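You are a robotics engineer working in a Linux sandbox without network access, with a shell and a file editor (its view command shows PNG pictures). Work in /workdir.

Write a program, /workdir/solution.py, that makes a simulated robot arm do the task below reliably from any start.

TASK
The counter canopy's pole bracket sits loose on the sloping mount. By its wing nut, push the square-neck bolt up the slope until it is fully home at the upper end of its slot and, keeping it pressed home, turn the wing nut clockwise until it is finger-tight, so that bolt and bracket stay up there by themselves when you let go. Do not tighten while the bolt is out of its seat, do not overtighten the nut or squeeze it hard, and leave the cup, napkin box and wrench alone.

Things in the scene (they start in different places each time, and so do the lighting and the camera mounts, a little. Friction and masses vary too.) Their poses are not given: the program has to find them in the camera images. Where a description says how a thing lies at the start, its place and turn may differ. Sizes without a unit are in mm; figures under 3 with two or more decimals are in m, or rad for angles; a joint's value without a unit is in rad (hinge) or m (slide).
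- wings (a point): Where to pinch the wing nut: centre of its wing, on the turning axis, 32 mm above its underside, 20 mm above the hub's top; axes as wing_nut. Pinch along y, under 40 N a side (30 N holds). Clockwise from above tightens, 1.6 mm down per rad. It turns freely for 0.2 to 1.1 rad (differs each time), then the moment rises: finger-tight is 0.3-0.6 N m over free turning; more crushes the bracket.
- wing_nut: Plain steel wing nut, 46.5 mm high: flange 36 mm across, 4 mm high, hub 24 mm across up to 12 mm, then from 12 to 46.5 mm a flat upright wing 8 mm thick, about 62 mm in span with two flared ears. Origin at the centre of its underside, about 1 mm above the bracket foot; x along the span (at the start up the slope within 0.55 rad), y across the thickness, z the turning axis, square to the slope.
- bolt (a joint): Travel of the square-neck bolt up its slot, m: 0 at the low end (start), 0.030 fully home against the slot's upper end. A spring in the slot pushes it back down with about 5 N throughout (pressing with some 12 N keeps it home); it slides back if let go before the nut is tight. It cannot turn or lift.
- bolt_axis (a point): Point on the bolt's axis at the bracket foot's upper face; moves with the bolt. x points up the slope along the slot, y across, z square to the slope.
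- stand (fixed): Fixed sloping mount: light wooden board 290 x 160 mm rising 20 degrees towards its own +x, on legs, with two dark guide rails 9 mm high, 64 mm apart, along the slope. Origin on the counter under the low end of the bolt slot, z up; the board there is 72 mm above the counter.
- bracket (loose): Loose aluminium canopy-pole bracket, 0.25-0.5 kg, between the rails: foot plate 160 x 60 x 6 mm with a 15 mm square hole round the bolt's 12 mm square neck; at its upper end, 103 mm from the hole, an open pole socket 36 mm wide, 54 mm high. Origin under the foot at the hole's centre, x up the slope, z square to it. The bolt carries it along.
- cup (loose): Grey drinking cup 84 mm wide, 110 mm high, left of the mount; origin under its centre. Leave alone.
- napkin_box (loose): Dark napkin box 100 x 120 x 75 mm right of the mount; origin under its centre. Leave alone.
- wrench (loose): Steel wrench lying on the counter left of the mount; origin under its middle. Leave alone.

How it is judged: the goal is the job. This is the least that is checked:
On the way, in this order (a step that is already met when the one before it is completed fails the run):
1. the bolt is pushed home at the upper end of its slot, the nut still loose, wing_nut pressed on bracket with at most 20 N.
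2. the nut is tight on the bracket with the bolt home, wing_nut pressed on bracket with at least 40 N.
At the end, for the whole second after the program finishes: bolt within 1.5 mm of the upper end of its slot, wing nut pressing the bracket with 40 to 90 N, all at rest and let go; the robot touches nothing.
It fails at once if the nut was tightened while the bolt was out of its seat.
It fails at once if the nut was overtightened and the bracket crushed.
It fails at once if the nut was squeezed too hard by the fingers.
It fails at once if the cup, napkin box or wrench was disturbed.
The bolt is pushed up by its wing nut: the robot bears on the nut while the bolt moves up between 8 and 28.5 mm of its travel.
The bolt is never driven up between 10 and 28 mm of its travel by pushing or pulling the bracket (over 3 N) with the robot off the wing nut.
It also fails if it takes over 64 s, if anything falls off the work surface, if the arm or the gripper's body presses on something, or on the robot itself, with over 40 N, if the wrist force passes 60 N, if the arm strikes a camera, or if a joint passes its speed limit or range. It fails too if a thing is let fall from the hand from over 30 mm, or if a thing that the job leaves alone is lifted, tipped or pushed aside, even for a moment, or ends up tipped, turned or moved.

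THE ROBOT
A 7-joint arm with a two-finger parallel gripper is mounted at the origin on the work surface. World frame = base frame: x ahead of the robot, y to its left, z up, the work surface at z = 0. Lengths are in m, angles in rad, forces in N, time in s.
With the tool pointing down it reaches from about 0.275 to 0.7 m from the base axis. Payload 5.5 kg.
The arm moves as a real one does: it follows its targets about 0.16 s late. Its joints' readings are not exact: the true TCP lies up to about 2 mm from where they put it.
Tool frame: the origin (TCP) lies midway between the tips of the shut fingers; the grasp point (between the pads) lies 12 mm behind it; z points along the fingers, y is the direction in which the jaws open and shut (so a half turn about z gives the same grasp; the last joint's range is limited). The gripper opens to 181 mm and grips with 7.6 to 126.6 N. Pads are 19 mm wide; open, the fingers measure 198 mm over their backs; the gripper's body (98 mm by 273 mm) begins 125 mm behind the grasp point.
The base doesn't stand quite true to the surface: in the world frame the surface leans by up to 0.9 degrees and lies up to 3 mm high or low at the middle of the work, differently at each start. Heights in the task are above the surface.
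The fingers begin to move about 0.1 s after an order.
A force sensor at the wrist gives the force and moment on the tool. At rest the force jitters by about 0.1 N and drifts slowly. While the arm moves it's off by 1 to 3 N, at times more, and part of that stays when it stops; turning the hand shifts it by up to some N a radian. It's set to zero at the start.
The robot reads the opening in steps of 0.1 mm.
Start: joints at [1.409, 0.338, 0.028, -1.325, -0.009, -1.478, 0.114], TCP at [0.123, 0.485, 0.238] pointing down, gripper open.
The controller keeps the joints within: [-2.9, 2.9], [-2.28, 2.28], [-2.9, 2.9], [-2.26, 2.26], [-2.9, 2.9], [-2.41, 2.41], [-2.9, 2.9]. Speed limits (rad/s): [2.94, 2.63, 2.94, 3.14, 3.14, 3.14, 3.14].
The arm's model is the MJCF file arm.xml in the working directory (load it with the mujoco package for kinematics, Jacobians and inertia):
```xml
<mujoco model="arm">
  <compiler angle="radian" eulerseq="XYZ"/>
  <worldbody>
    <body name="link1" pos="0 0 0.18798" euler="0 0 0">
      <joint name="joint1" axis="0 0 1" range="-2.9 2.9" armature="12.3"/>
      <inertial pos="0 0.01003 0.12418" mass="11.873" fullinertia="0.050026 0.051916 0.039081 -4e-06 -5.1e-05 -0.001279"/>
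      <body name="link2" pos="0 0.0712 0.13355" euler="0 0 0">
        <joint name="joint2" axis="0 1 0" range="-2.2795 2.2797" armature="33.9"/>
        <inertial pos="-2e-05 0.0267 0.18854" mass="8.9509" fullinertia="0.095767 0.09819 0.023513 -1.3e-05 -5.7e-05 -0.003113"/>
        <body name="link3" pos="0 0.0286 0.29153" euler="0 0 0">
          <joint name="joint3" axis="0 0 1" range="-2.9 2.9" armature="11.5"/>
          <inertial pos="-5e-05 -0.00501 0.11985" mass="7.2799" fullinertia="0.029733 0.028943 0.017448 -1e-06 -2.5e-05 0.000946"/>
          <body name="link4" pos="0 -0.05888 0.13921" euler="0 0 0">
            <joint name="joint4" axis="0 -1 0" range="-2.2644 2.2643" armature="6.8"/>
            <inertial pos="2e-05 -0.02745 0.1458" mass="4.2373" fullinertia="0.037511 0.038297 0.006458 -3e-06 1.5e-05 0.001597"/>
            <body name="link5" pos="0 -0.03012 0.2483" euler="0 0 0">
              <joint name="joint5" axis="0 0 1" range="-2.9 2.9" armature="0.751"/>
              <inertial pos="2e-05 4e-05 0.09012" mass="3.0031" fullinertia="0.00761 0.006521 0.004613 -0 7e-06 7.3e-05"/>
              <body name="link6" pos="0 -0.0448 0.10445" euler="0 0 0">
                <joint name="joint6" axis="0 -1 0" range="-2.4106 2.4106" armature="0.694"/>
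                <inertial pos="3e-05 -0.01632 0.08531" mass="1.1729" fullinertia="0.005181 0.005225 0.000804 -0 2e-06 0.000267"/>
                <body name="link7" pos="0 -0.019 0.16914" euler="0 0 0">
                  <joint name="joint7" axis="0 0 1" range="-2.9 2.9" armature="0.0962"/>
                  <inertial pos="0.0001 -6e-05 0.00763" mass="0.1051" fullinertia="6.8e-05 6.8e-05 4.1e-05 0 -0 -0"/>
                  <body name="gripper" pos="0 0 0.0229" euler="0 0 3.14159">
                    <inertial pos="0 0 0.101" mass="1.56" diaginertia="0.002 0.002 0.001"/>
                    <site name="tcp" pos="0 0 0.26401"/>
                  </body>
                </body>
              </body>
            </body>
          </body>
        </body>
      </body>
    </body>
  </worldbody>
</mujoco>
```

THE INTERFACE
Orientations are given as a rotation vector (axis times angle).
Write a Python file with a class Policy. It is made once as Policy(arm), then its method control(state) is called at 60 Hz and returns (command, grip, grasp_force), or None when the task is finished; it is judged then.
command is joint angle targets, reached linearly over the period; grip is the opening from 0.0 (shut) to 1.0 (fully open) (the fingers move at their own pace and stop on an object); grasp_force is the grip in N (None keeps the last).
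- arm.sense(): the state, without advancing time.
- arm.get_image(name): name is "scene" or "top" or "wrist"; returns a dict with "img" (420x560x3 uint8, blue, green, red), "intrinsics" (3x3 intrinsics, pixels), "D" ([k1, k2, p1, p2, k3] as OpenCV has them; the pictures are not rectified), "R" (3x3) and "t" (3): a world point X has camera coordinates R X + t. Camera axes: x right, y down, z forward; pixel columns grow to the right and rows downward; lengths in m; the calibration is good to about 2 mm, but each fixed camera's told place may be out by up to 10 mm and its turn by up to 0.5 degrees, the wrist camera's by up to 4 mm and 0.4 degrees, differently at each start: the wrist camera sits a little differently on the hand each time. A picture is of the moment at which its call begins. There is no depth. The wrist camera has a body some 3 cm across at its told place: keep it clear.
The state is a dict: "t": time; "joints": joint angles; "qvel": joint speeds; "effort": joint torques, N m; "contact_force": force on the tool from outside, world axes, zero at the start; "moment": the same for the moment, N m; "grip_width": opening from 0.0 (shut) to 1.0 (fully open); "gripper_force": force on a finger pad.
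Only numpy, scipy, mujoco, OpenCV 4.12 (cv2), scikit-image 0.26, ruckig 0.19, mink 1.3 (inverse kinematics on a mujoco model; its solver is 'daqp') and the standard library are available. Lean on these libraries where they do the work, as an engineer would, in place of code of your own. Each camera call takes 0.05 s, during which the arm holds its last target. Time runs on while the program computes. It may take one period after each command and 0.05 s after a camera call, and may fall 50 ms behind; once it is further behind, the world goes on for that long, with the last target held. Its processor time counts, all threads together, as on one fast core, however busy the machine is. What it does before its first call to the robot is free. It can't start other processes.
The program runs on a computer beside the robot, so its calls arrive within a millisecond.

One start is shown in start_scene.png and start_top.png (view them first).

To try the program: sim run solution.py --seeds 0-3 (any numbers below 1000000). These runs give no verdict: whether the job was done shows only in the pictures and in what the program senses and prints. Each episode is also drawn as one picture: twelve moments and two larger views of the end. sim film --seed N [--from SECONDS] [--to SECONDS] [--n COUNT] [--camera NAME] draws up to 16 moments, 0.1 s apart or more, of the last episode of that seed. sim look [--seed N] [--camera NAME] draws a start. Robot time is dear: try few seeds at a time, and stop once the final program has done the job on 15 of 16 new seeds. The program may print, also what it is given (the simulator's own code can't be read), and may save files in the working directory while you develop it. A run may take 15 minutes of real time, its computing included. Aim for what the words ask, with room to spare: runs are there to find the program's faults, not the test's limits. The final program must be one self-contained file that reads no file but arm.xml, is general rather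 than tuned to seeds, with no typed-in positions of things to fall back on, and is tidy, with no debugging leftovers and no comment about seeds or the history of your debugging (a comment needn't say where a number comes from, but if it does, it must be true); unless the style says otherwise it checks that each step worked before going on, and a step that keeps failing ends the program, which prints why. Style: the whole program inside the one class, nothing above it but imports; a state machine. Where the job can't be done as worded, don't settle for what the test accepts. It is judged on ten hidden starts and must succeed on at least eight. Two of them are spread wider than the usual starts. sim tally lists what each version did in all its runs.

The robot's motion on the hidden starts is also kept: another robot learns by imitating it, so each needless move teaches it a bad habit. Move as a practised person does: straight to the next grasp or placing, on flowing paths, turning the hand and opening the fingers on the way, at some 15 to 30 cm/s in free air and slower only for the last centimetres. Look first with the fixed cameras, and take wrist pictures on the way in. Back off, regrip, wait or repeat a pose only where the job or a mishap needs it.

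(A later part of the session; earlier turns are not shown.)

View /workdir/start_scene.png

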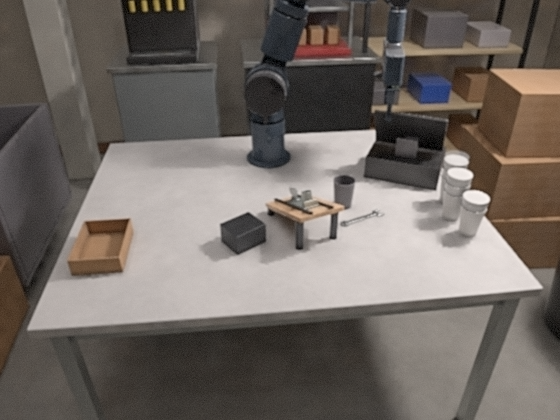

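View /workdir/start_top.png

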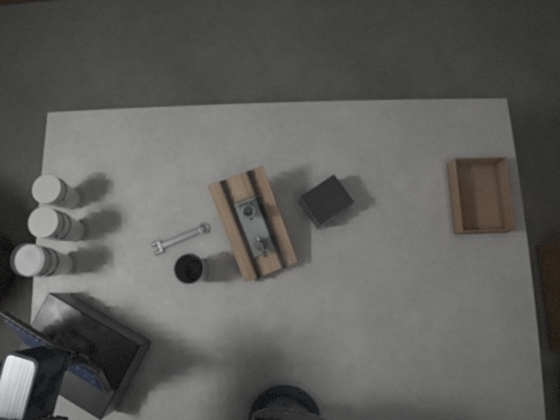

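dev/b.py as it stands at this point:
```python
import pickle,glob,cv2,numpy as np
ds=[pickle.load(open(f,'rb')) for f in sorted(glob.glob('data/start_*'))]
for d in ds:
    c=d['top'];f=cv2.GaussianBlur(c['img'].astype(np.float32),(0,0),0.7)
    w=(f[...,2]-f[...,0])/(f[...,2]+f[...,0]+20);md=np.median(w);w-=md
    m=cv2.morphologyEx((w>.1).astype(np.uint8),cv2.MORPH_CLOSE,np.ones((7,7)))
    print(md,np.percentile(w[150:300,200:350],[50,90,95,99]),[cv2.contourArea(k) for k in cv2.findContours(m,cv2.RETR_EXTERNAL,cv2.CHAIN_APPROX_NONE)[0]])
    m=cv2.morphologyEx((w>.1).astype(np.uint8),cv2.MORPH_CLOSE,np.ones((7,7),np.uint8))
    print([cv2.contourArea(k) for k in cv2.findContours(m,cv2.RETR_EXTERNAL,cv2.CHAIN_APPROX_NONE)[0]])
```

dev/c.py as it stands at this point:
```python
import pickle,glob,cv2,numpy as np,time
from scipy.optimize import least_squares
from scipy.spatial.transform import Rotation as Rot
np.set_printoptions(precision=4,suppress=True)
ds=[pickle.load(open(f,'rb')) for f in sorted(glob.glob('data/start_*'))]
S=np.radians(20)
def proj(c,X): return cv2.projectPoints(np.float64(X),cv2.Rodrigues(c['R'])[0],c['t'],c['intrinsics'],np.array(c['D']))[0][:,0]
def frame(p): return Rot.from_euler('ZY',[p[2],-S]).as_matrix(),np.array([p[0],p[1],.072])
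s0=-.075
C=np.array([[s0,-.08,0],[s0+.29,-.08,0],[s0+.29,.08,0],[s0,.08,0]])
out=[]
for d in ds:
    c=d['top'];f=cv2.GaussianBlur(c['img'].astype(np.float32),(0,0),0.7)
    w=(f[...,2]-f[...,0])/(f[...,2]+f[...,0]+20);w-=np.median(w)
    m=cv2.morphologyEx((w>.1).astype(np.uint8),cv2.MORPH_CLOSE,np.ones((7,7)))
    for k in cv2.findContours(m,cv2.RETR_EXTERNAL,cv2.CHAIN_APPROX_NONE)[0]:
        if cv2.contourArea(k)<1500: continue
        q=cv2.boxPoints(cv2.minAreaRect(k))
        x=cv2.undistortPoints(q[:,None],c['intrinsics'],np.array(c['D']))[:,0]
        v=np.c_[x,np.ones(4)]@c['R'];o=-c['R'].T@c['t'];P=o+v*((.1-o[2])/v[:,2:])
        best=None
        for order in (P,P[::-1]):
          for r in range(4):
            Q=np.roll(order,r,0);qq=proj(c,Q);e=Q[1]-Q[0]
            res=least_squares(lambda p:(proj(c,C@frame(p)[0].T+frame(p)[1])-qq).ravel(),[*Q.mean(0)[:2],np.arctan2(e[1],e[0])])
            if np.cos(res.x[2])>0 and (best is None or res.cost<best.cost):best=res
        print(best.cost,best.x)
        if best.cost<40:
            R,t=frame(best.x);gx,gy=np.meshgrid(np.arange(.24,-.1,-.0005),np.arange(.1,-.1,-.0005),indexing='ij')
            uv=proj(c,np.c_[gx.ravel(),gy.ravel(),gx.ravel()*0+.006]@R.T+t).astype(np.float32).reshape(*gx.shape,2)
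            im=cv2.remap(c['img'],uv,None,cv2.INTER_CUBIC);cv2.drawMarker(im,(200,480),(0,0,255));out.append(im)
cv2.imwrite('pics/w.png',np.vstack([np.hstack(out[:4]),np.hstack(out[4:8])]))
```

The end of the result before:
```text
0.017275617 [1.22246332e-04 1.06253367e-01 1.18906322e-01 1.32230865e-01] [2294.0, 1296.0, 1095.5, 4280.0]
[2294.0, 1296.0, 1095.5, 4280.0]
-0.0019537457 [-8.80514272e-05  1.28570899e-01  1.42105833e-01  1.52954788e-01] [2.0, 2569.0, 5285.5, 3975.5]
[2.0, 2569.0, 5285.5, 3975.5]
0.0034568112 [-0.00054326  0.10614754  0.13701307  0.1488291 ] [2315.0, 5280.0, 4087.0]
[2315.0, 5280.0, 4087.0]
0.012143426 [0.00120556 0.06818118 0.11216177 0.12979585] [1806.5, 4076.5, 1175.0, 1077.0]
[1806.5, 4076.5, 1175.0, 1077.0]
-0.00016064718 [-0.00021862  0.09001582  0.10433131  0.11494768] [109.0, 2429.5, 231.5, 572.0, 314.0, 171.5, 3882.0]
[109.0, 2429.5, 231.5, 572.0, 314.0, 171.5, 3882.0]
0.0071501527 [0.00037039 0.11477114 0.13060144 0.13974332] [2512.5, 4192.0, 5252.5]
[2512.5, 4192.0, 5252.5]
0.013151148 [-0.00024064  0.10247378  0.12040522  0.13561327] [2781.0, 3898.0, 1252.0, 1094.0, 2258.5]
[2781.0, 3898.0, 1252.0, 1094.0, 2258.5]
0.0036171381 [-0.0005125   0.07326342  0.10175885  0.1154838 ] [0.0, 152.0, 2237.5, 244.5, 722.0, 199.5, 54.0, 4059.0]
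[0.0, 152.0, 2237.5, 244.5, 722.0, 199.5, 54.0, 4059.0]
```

```bash
cd /workdir; sed -i 's/w>.1)/w>.06)/; s/print(best.cost,best.x)/best.cost<100 and print(best.cost,best.x)/' dev/c.py; python dev/c.py
```

View /workdir/pics/w.png

```text
2.492676455221586 [ 0.4483 -0.0282 -0.1838]
2.2385716836088454 [0.5132 0.0128 0.0962]
2.330051036022135 [0.4822 0.1077 0.7004]
2.020792556489986 [ 0.6019 -0.1151 -0.1414]
2.826429842880891 [ 0.4374 -0.1047 -0.2499]
7.768749105995175 [ 0.4602  0.1519 -0.4921]
1.3191346674731728 [ 0.5554  0.0087 -0.3119]
3.8492253264630127 [ 0.4968  0.1819 -0.3402]
```

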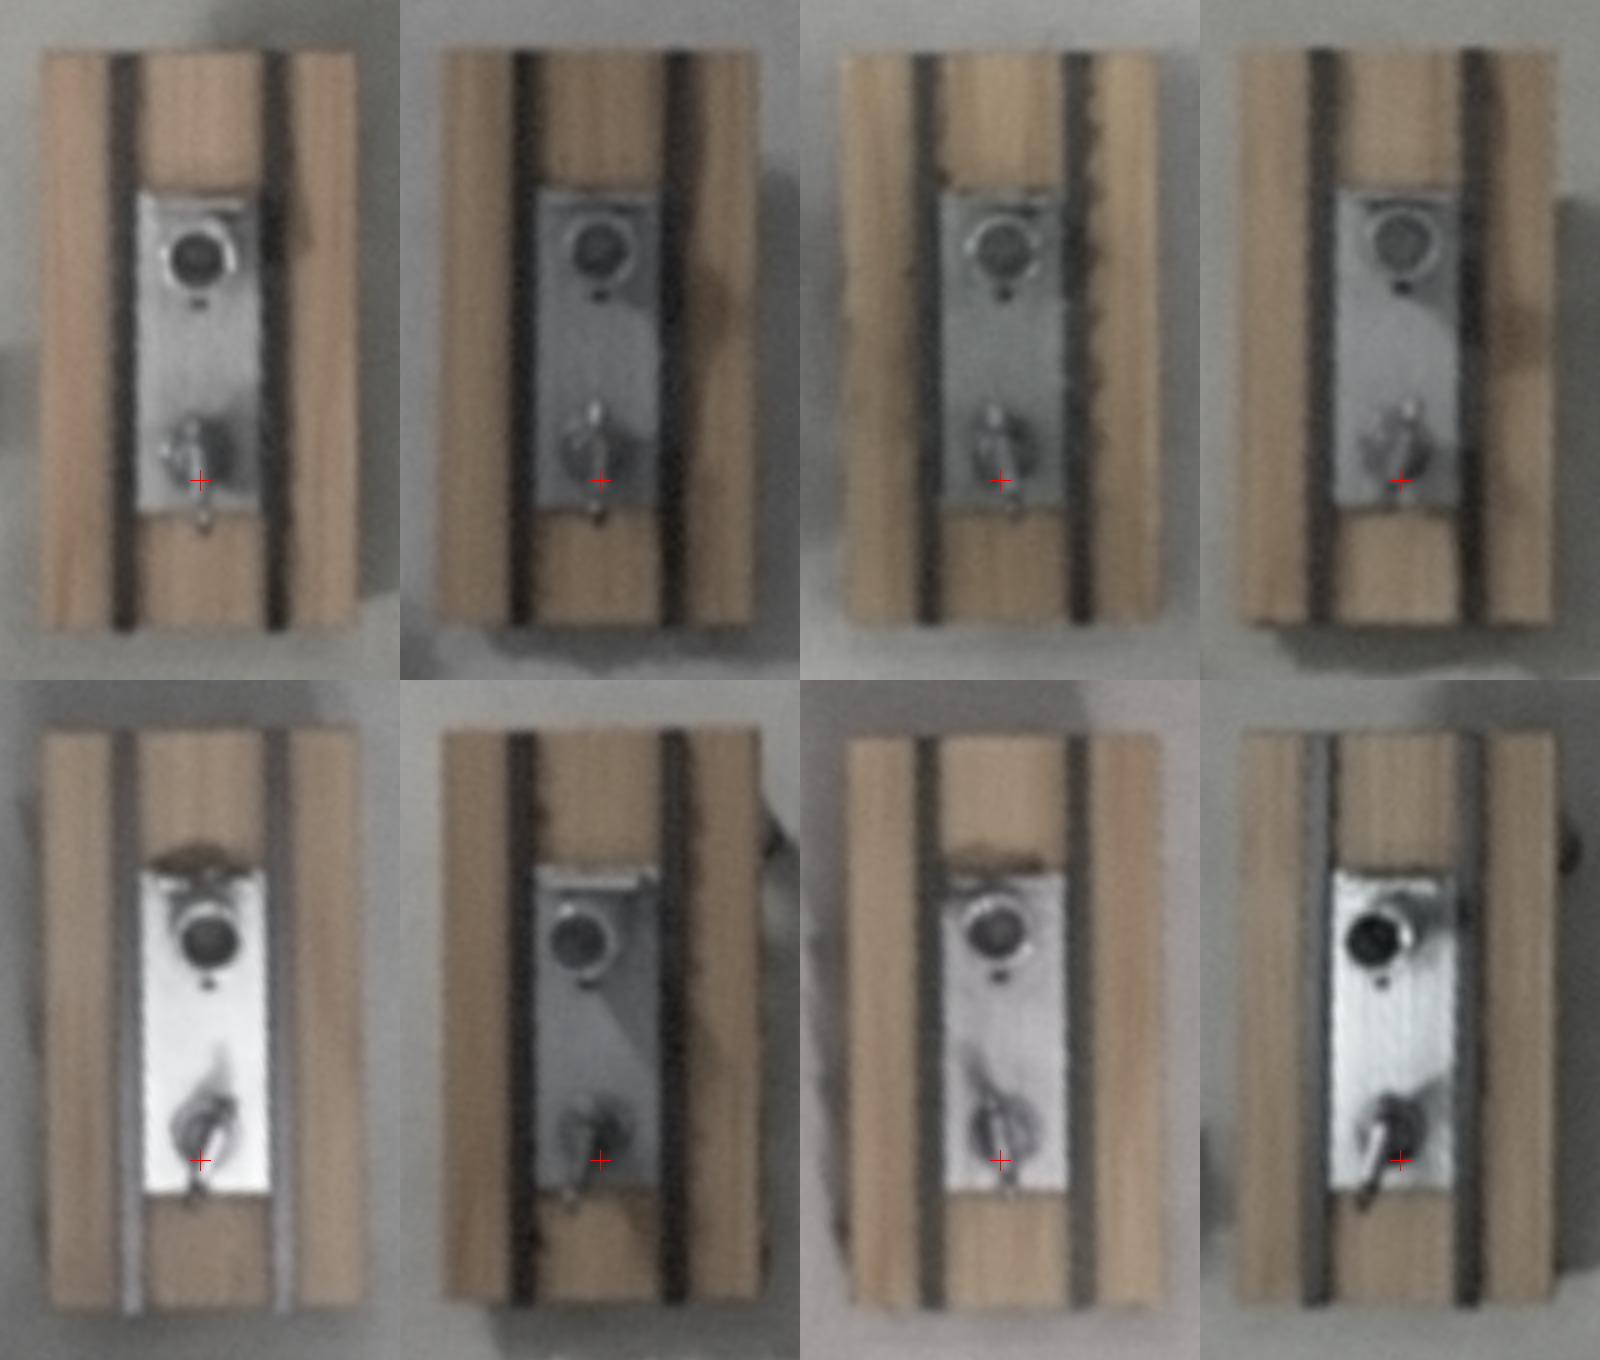

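```bash
cd /workdir; cat > dev/hover.py <<'E'
import numpy as np, pickle, time, cv2, mujoco, mink
from scipy.optimize import least_squares
from scipy.spatial.transform import Rotation as Rot
S=np.radians(20)
def proj(c,X): return cv2.projectPoints(np.float64(X),cv2.Rodrigues(c['R'])[0],c['t'],c['intrinsics'],np.array(c['D']))[0][:,0]
def frame(p): return Rot.from_euler('ZY',[p[2],-S]).as_matrix(),np.array([p[0],p[1],.072])
s0=-.09
C=np.array([[s0,-.08,0],[s0+.29,-.08,0],[s0+.29,.08,0],[s0,.08,0]])
def find(c):
    f=cv2.GaussianBlur(c['img'].astype(np.float32),(0,0),0.7)
    w=(f[...,2]-f[...,0])/(f[...,2]+f[...,0]+20);w-=np.median(w)
    m=cv2.morphologyEx((w>.06).astype(np.uint8),cv2.MORPH_CLOSE,np.ones((7,7)))
    best=None
    for k in cv2.findContours(m,cv2.RETR_EXTERNAL,cv2.CHAIN_APPROX_NONE)[0]:
        if cv2.contourArea(k)<3000: continue
        q=cv2.boxPoints(cv2.minAreaRect(k))
        x=cv2.undistortPoints(q[:,None],c['intrinsics'],np.array(c['D']))[:,0]
        v=np.c_[x,np.ones(4)]@c['R'];o=-c['R'].T@c['t'];P=o+v*((.1-o[2])/v[:,2:])
        for order in (P,P[::-1]):
          for r in range(4):
            Q=np.roll(order,r,0);qq=proj(c,Q);e=Q[1]-Q[0]
            if e[0]<0: continue
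            res=least_squares(lambda p:(proj(c,C@frame(p)[0].T+frame(p)[1])-qq).ravel(),[*Q.mean(0)[:2],np.arctan2(e[1],e[0])])
            if (best is None or res.cost<best.cost):best=res
    return best.x
class Policy:
    def __init__(s, arm):
        s.arm=arm;s.m=mujoco.MjModel.from_xml_path('arm.xml');s.cfg=mink.Configuration(s.m)
        s.task=mink.FrameTask('tcp','site',1.,.5);s.post=mink.PostureTask(s.m,cost=1e-2)
        s.g=s.run();s.log=[];s.pics=[];next(s.g)
    def ik(s,p,R):
        s.task.set_target(mink.SE3.from_rotation_and_translation(mink.SO3.from_matrix(R),p))
        for i in range(2):
            q=s.cfg.q.copy();q[2]*=.98;s.post.set_target(q)
            s.cfg.integrate_inplace(mink.solve_ik(s.cfg,[s.task,s.post],1.,'daqp',1e-8),1.)
        return s.cfg.q.copy()
    def control(s,st):
        c=s.g.send(st)
        if c is None:
            pickle.dump(dict(log=s.log,pics=s.pics,top=s.top,scene=s.scene,b=s.b),open('data/hover_%d.pkl'%(s.b[0]*1e4),'wb'));return None
        s.log.append((st,c));return c
    def run(s):
        st=yield
        s.top=s.arm.get_image('top');s.scene=s.arm.get_image('scene');s.b=find(s.top);print(s.b)
        Rb,tb=frame(s.b);n=Rb[:,2]
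        s.cfg.update(st['joints']);T=s.cfg.get_transform_frame_to_world('tcp','site');p0=T.translation();R0=T.rotation().as_matrix()
        R1=Rb@np.diag([1,-1,-1]);p1=tb+n*.075
        w=Rot.from_matrix(R1@R0.T).as_rotvec()
        st=yield st['joints'],1.,30.
        t0=st['t'];marks=[.15,.12,.09,.06,.03,.015]
        sm=lambda x:(lambda x:x**3*(10-15*x+6*x*x))(np.clip(x,0,1))
        while st['t']-t0<4.6:
            u=sm((st['t']-t0)/4)
            p=(1-u)**3*p0+3*u*(1-u)**2*(p0+[0,0,.18])+3*u*u*(1-u)*(p1+n*.2)+u**3*p1
            R=Rot.from_rotvec(w*sm(u/.85)).as_matrix()@R0
            st=yield s.ik(p,R),.22,30.
            if marks and np.linalg.norm(p-p1)<marks[0]:
                marks.pop(0);s.pics.append((s.arm.sense(),s.arm.get_image('wrist')))
        s.pics.append((s.arm.sense(),s.arm.get_image('wrist')))
        t0=st['t']
        while st['t']-t0<3.5:
            R=Rot.from_rotvec(-n*np.clip(.6*(st['t']-t0),0,1.4)).as_matrix()@R1
            st=yield s.ik(p1,R),.22,30.
        s.pics.append((s.arm.sense(),s.arm.get_image('wrist')))
        yield None
E
sim run dev/hover.py --seeds 0-3; ls data pics
```

```text
seed 0: ran (9.64 s, 0.07 s of it while the program computed)
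  peaks (forces smoothed over 0.04 s; joint_speed as a share of its limit): {'wrist_N': 1.98, 'joint_speed': 0.41}
  printed:
    [ 0.46296477 -0.03092798 -0.1838187 ]
seed 1: ran (9.62 s, 0.06 s of it while the program computed)
  peaks (forces smoothed over 0.04 s; joint_speed as a share of its limit): {'wrist_N': 1.78, 'joint_speed': 0.36}
  printed:
    [0.49426229 0.11727069 0.70385724]
seed 2: ran (9.63 s, 0.07 s of it while the program computed)
  peaks (forces smoothed over 0.04 s; joint_speed as a share of its limit): {'wrist_N': 1.93, 'joint_speed': 0.34}
  printed:
    [0.52840768 0.01420982 0.09621051]
seed 3: ran (9.62 s, 0.06 s of it while the program computed)
  peaks (forces smoothed over 0.04 s; joint_speed as a share of its limit): {'wrist_N': 2.39, 'joint_speed': 0.42}
  printed:
    [ 0.61715508 -0.11735222 -0.14147433]
seed 0 drawn, picture: /workdir/pics/film_12_0.png
seed 1 drawn, picture: /workdir/pics/film_12_1.png
seed 2 drawn, picture: /workdir/pics/film_12_2.png
seed 3 drawn, picture: /workdir/pics/film_12_3.png
4 run
data:
hover_4629.pkl
hover_4942.pkl
hover_5284.pkl
hover_6171.pkl
start_1799216604128.pkl
start_1799216604287.pkl
start_1799216604293.pkl
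start_1799216604437.pkl
start_1799216615167.pkl
start_1799216615248.pkl
start_1799216615531.pkl
start_1799216615641.pkl

pics:
film_12_0.png
film_12_1.png
film_12_2.png
film_12_3.png
full.png
scenes.png
tops.png
w.png
```

```bash
cd /workdir; python -c "import matplotlib; print('mpl')"; cat > dev/b.py <<'E'
import pickle,glob,cv2,numpy as np
ds=[pickle.load(open(f,'rb')) for f in sorted(glob.glob('data/hover_*'))]
cv2.imwrite('pics/w.png',np.vstack([np.hstack([d['pics'][i][1]['img'] for i in (0,2,6,7)]) for d in ds]))
E
python dev/b.py
```

View /workdir/pics/w.png

View /workdir/pics/film_12_1.png

```text
Traceback (most recent call last):
  File "<string>", line 1, in <module>
    import matplotlib; print('mpl')
    ^^^^^^^^^^^^^^^^^
ModuleNotFoundError: No module named 'matplotlib'
```

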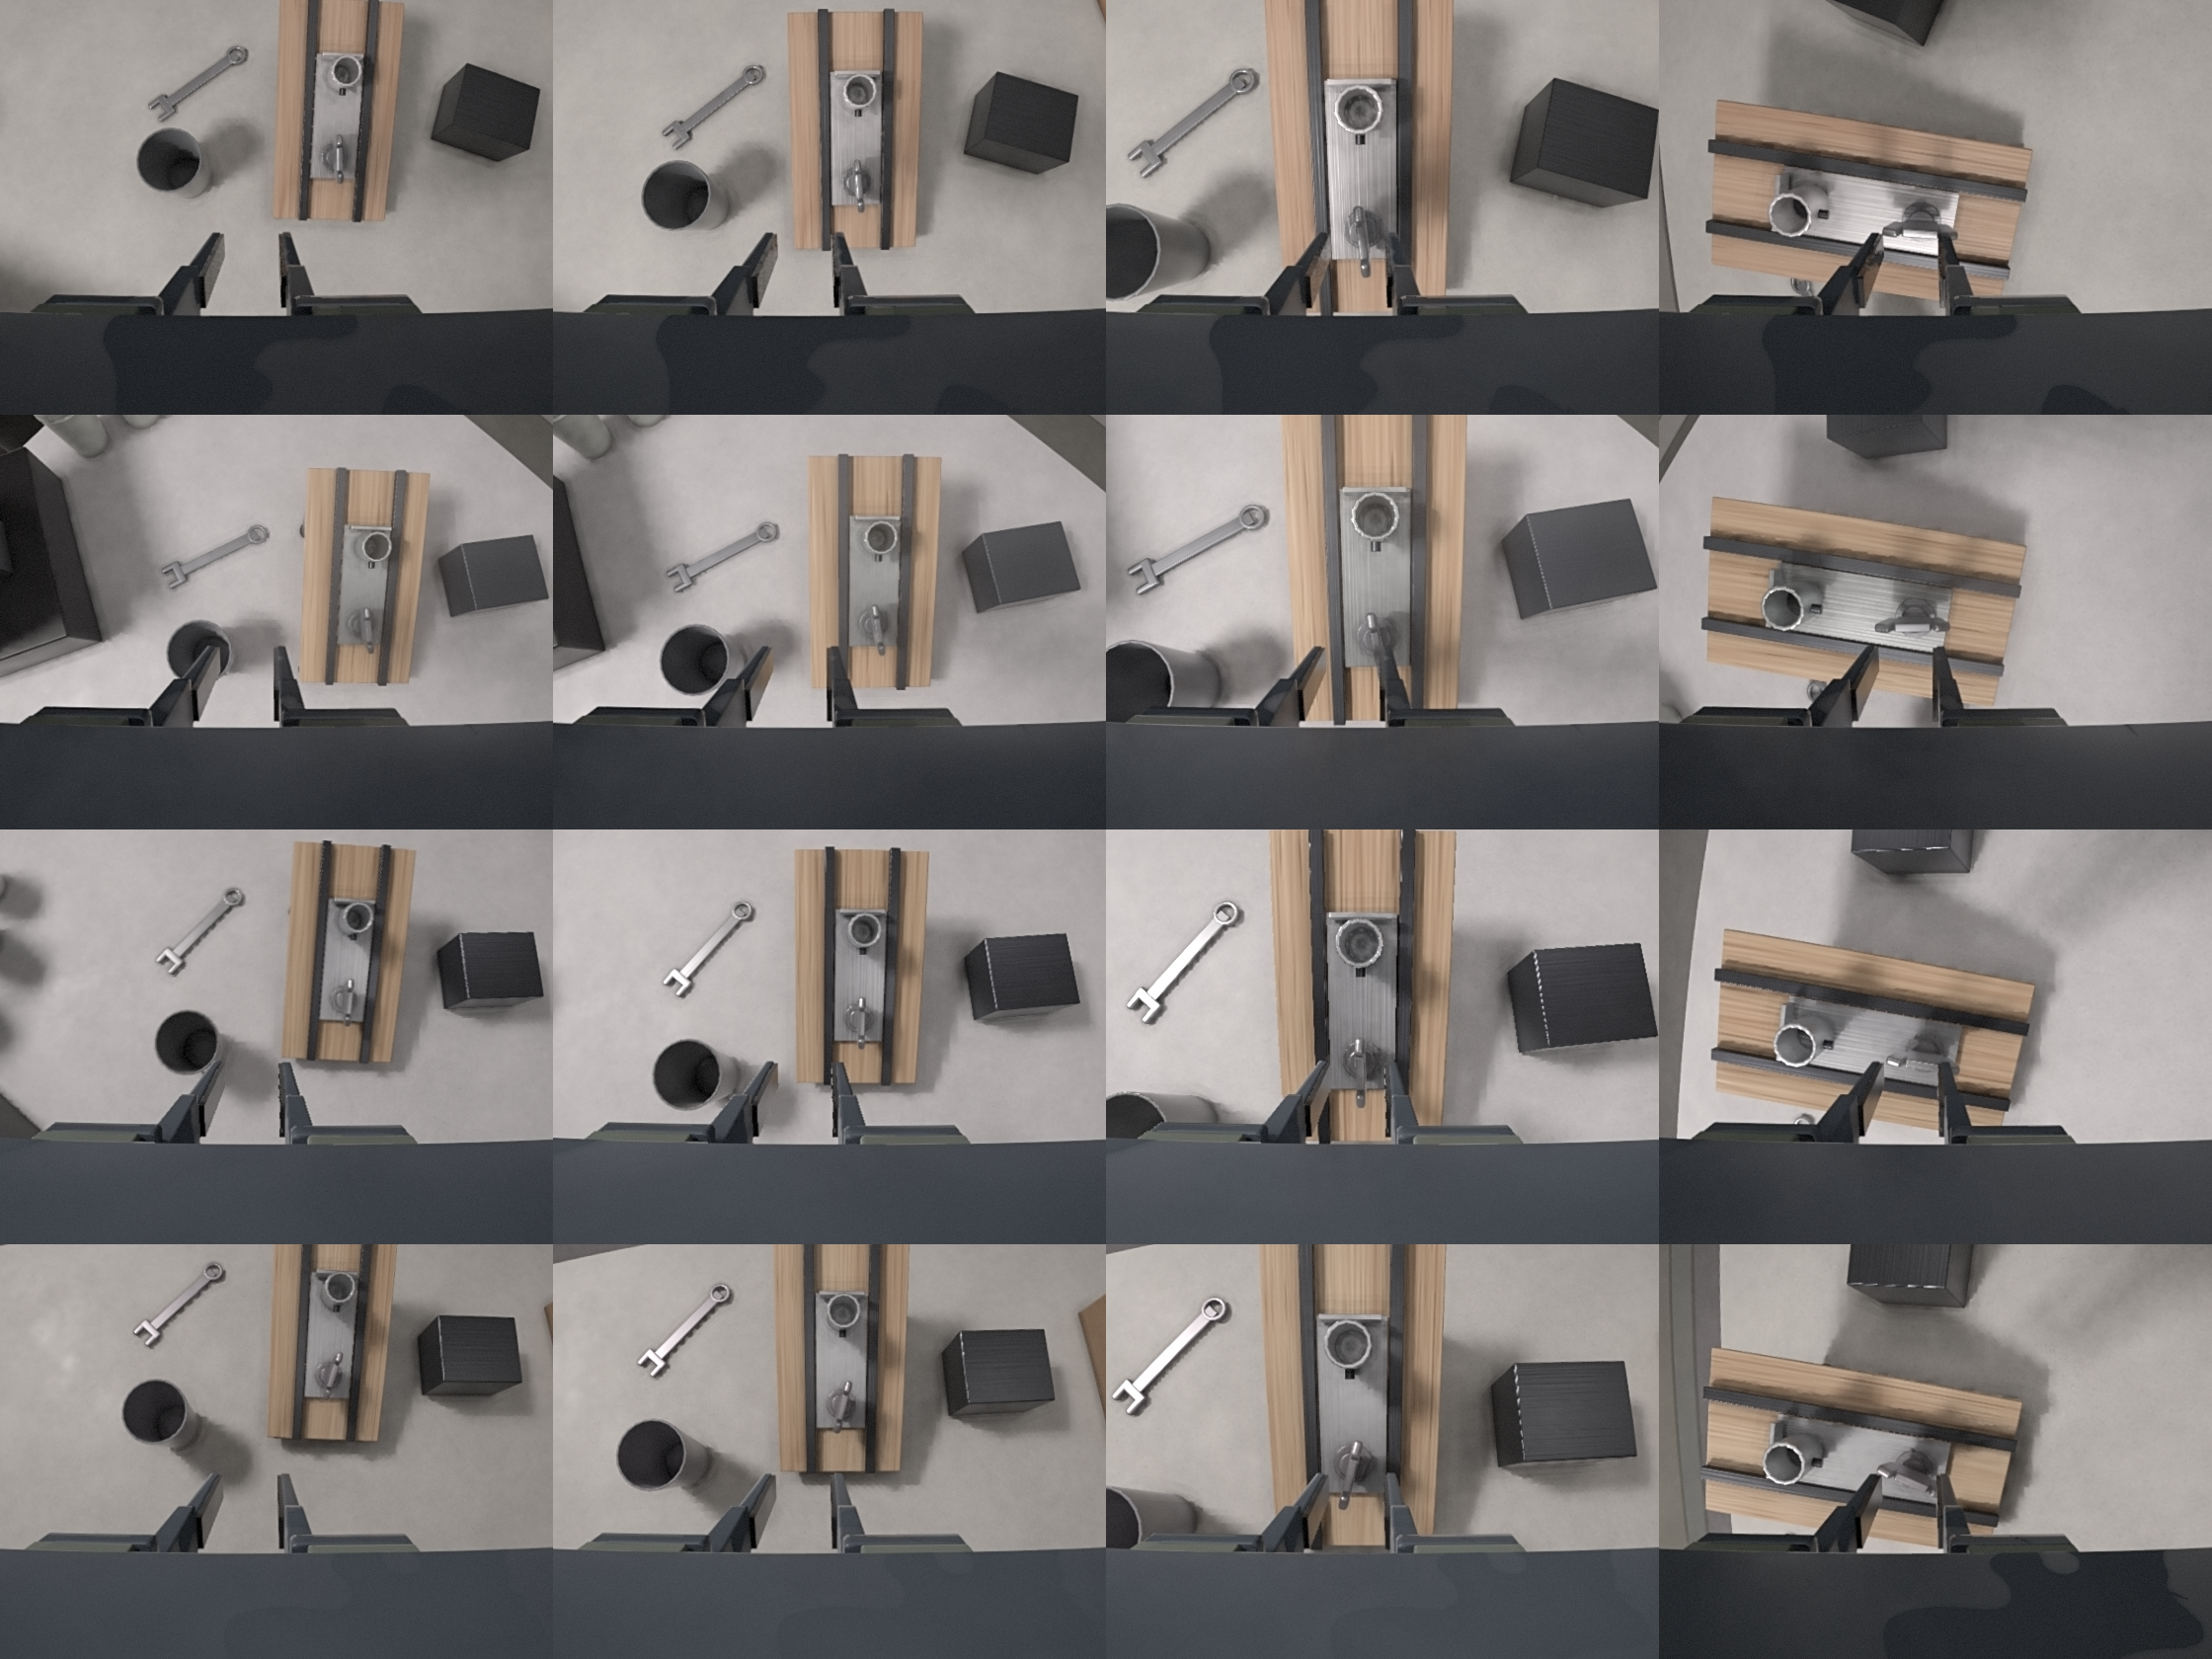

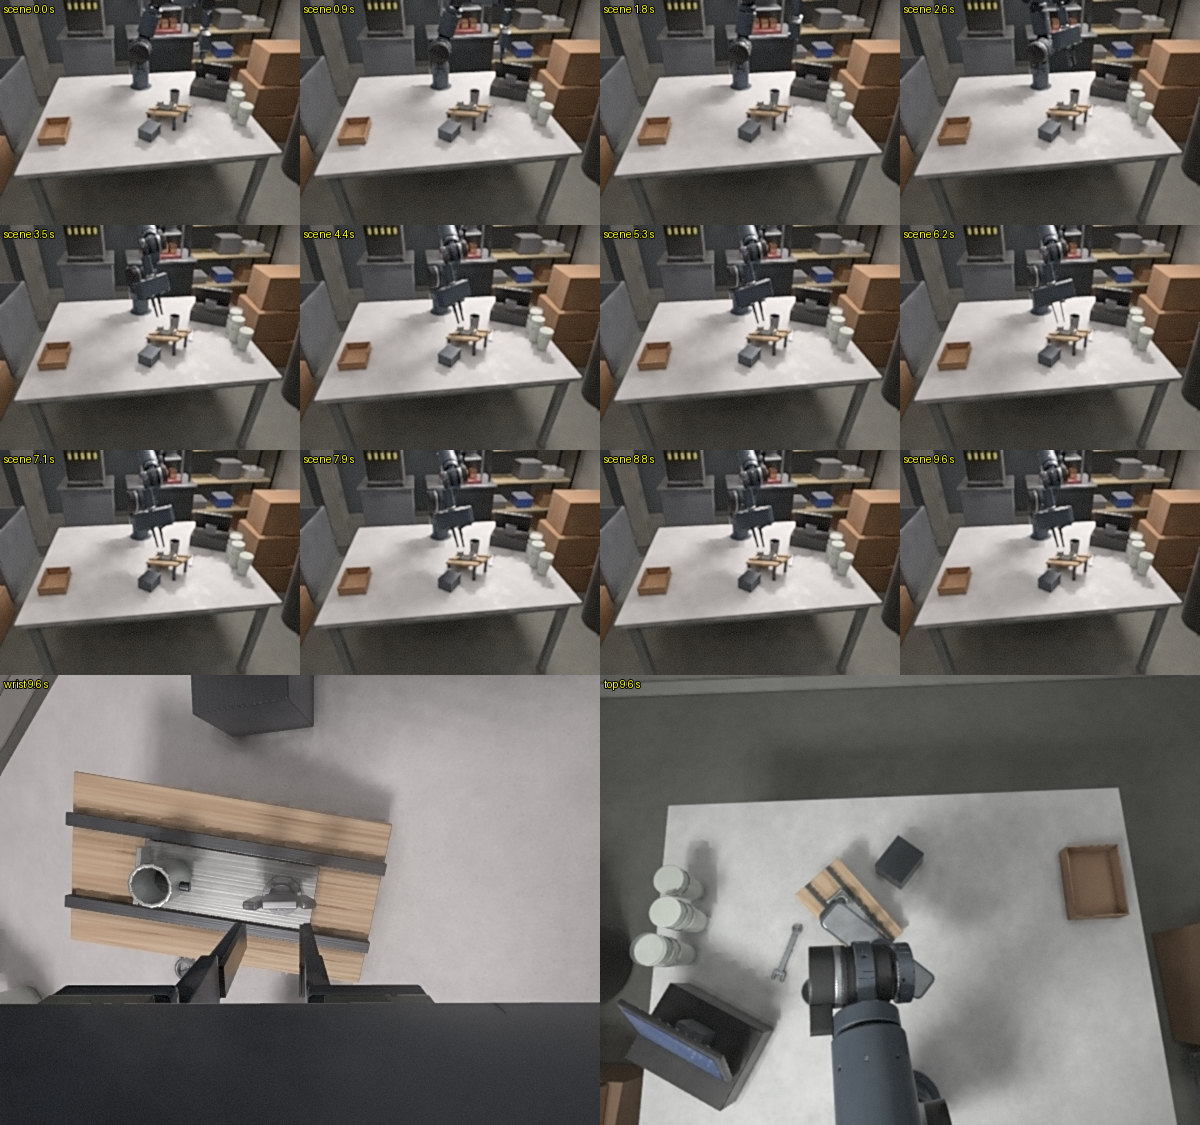

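```bash
cd /workdir; cat > dev/plot.py <<'E'
import cv2,numpy as np
def plot(t,Y,title,w=900,h=220):
    Y=np.asarray(Y,float).reshape(len(t),-1);im=np.full((h,w,3),255,np.uint8);lo,hi=Y.min(),Y.max();hi+=1e-9
    fy=lambda y:h-15-(y-lo)/(hi-lo)*(h-30);fx=lambda x:50+(x-t[0])/(t[-1]-t[0])*(w-60)
    for y in np.linspace(lo,hi,5):cv2.line(im,(50,int(fy(y))),(w,int(fy(y))),(225,)*3);cv2.putText(im,'%.3g'%y,(0,int(fy(y))),0,.38,(0,0,0))
    for x in np.arange(np.ceil(t[0]),t[-1]):cv2.line(im,(int(fx(x)),0),(int(fx(x)),h),(225,)*3);cv2.putText(im,'%d'%x,(int(fx(x)),h-2),0,.4,(0,0,0))
    for y,c in zip(Y.T,[(0,0,255),(0,160,0),(255,0,0),(0,0,0),(200,0,200),(0,180,200),(200,200,0)]):cv2.polylines(im,[np.int32(np.c_[fx(t),fy(y)])],False,c)
    cv2.putText(im,title,(60,12),0,.45,(0,0,0));return im
E
cat > dev/b.py <<'E'
import pickle,glob,cv2,numpy as np,mujoco
from plot import plot
from hover import *
ds=[pickle.load(open(f,'rb')) for f in sorted(glob.glob('data/hover_*'))]
rows=[]
for d in ds:
    R,t=frame(d['b']);row=[]
    for i in (0,2,4,6,7):
        c=d['pics'][i][1];u,v=proj(c,[t+R[:,2]*.03])[0]
        row.append(cv2.resize(cv2.getRectSubPix(c['img'],(100,100),(u,v)),None,fx=4,fy=4,interpolation=cv2.INTER_CUBIC))
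    rows.append(np.hstack(row))
cv2.imwrite('pics/w.png',np.vstack(rows))
rows=[]
m=mujoco.MjModel.from_xml_path('arm.xml');D=mujoco.MjData(m)
def fk(q):D.qpos[:]=q;mujoco.mj_kinematics(m,D);return D.site_xpos[0].copy()
for d in ds:
    R,_=frame(d['b']);L=d['log'];t=np.array([s['t'] for s,c in L]);g=lambda k:np.array([s[k] for s,c in L])
    e=np.array([fk(c[0])-fk(s['joints']) for s,c in L])@R*1e3
    rows.append(np.hstack([plot(t,g('contact_force')@R,'F',500),plot(t,g('moment')@R,'M',500),plot(t,g('qvel'),'qv',500),plot(t,np.clip(e,-1,1),'err',500)]))
    print(g('grip_width')[:100:10],g('joints')[-1])
cv2.imwrite('pics/p.png',np.vstack(rows))
E
python dev/b.py
```

View /workdir/pics/w.png

View /workdir/pics/p.png

```text
[1.00033179 0.97420372 0.79056072 0.59049436 0.38968149 0.23216656
 0.2202223  0.2202223  0.2202223  0.2202223 ] [ 0.18602555 -0.05782196  0.00495546 -2.20116549 -0.19974138 -0.6805377
  1.90978378]
[1.00033179 0.97420372 0.79056072 0.59049436 0.38968149 0.23216656
 0.2202223  0.2202223  0.2202223  0.2202223 ] [ 0.15640975  0.11427285 -0.01493799 -1.94099667  0.25818184 -0.80443101
  0.68475345]
[1.00033179 0.97420372 0.79056072 0.59049436 0.38968149 0.23216656
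 0.2202223  0.2202223  0.2202223  0.2202223 ] [ 0.15847493  0.09657081 -0.01595962 -2.01211901 -0.02281036 -0.68431235
  1.4618061 ]
[1.00033179 0.97420372 0.79056072 0.59049436 0.38968149 0.23216656
 0.2202223  0.2202223  0.2202223  0.2202223 ] [-0.05686101  0.31745337 -0.03981582 -1.73043901 -0.00633969 -0.74599768
  1.4529175 ]
```

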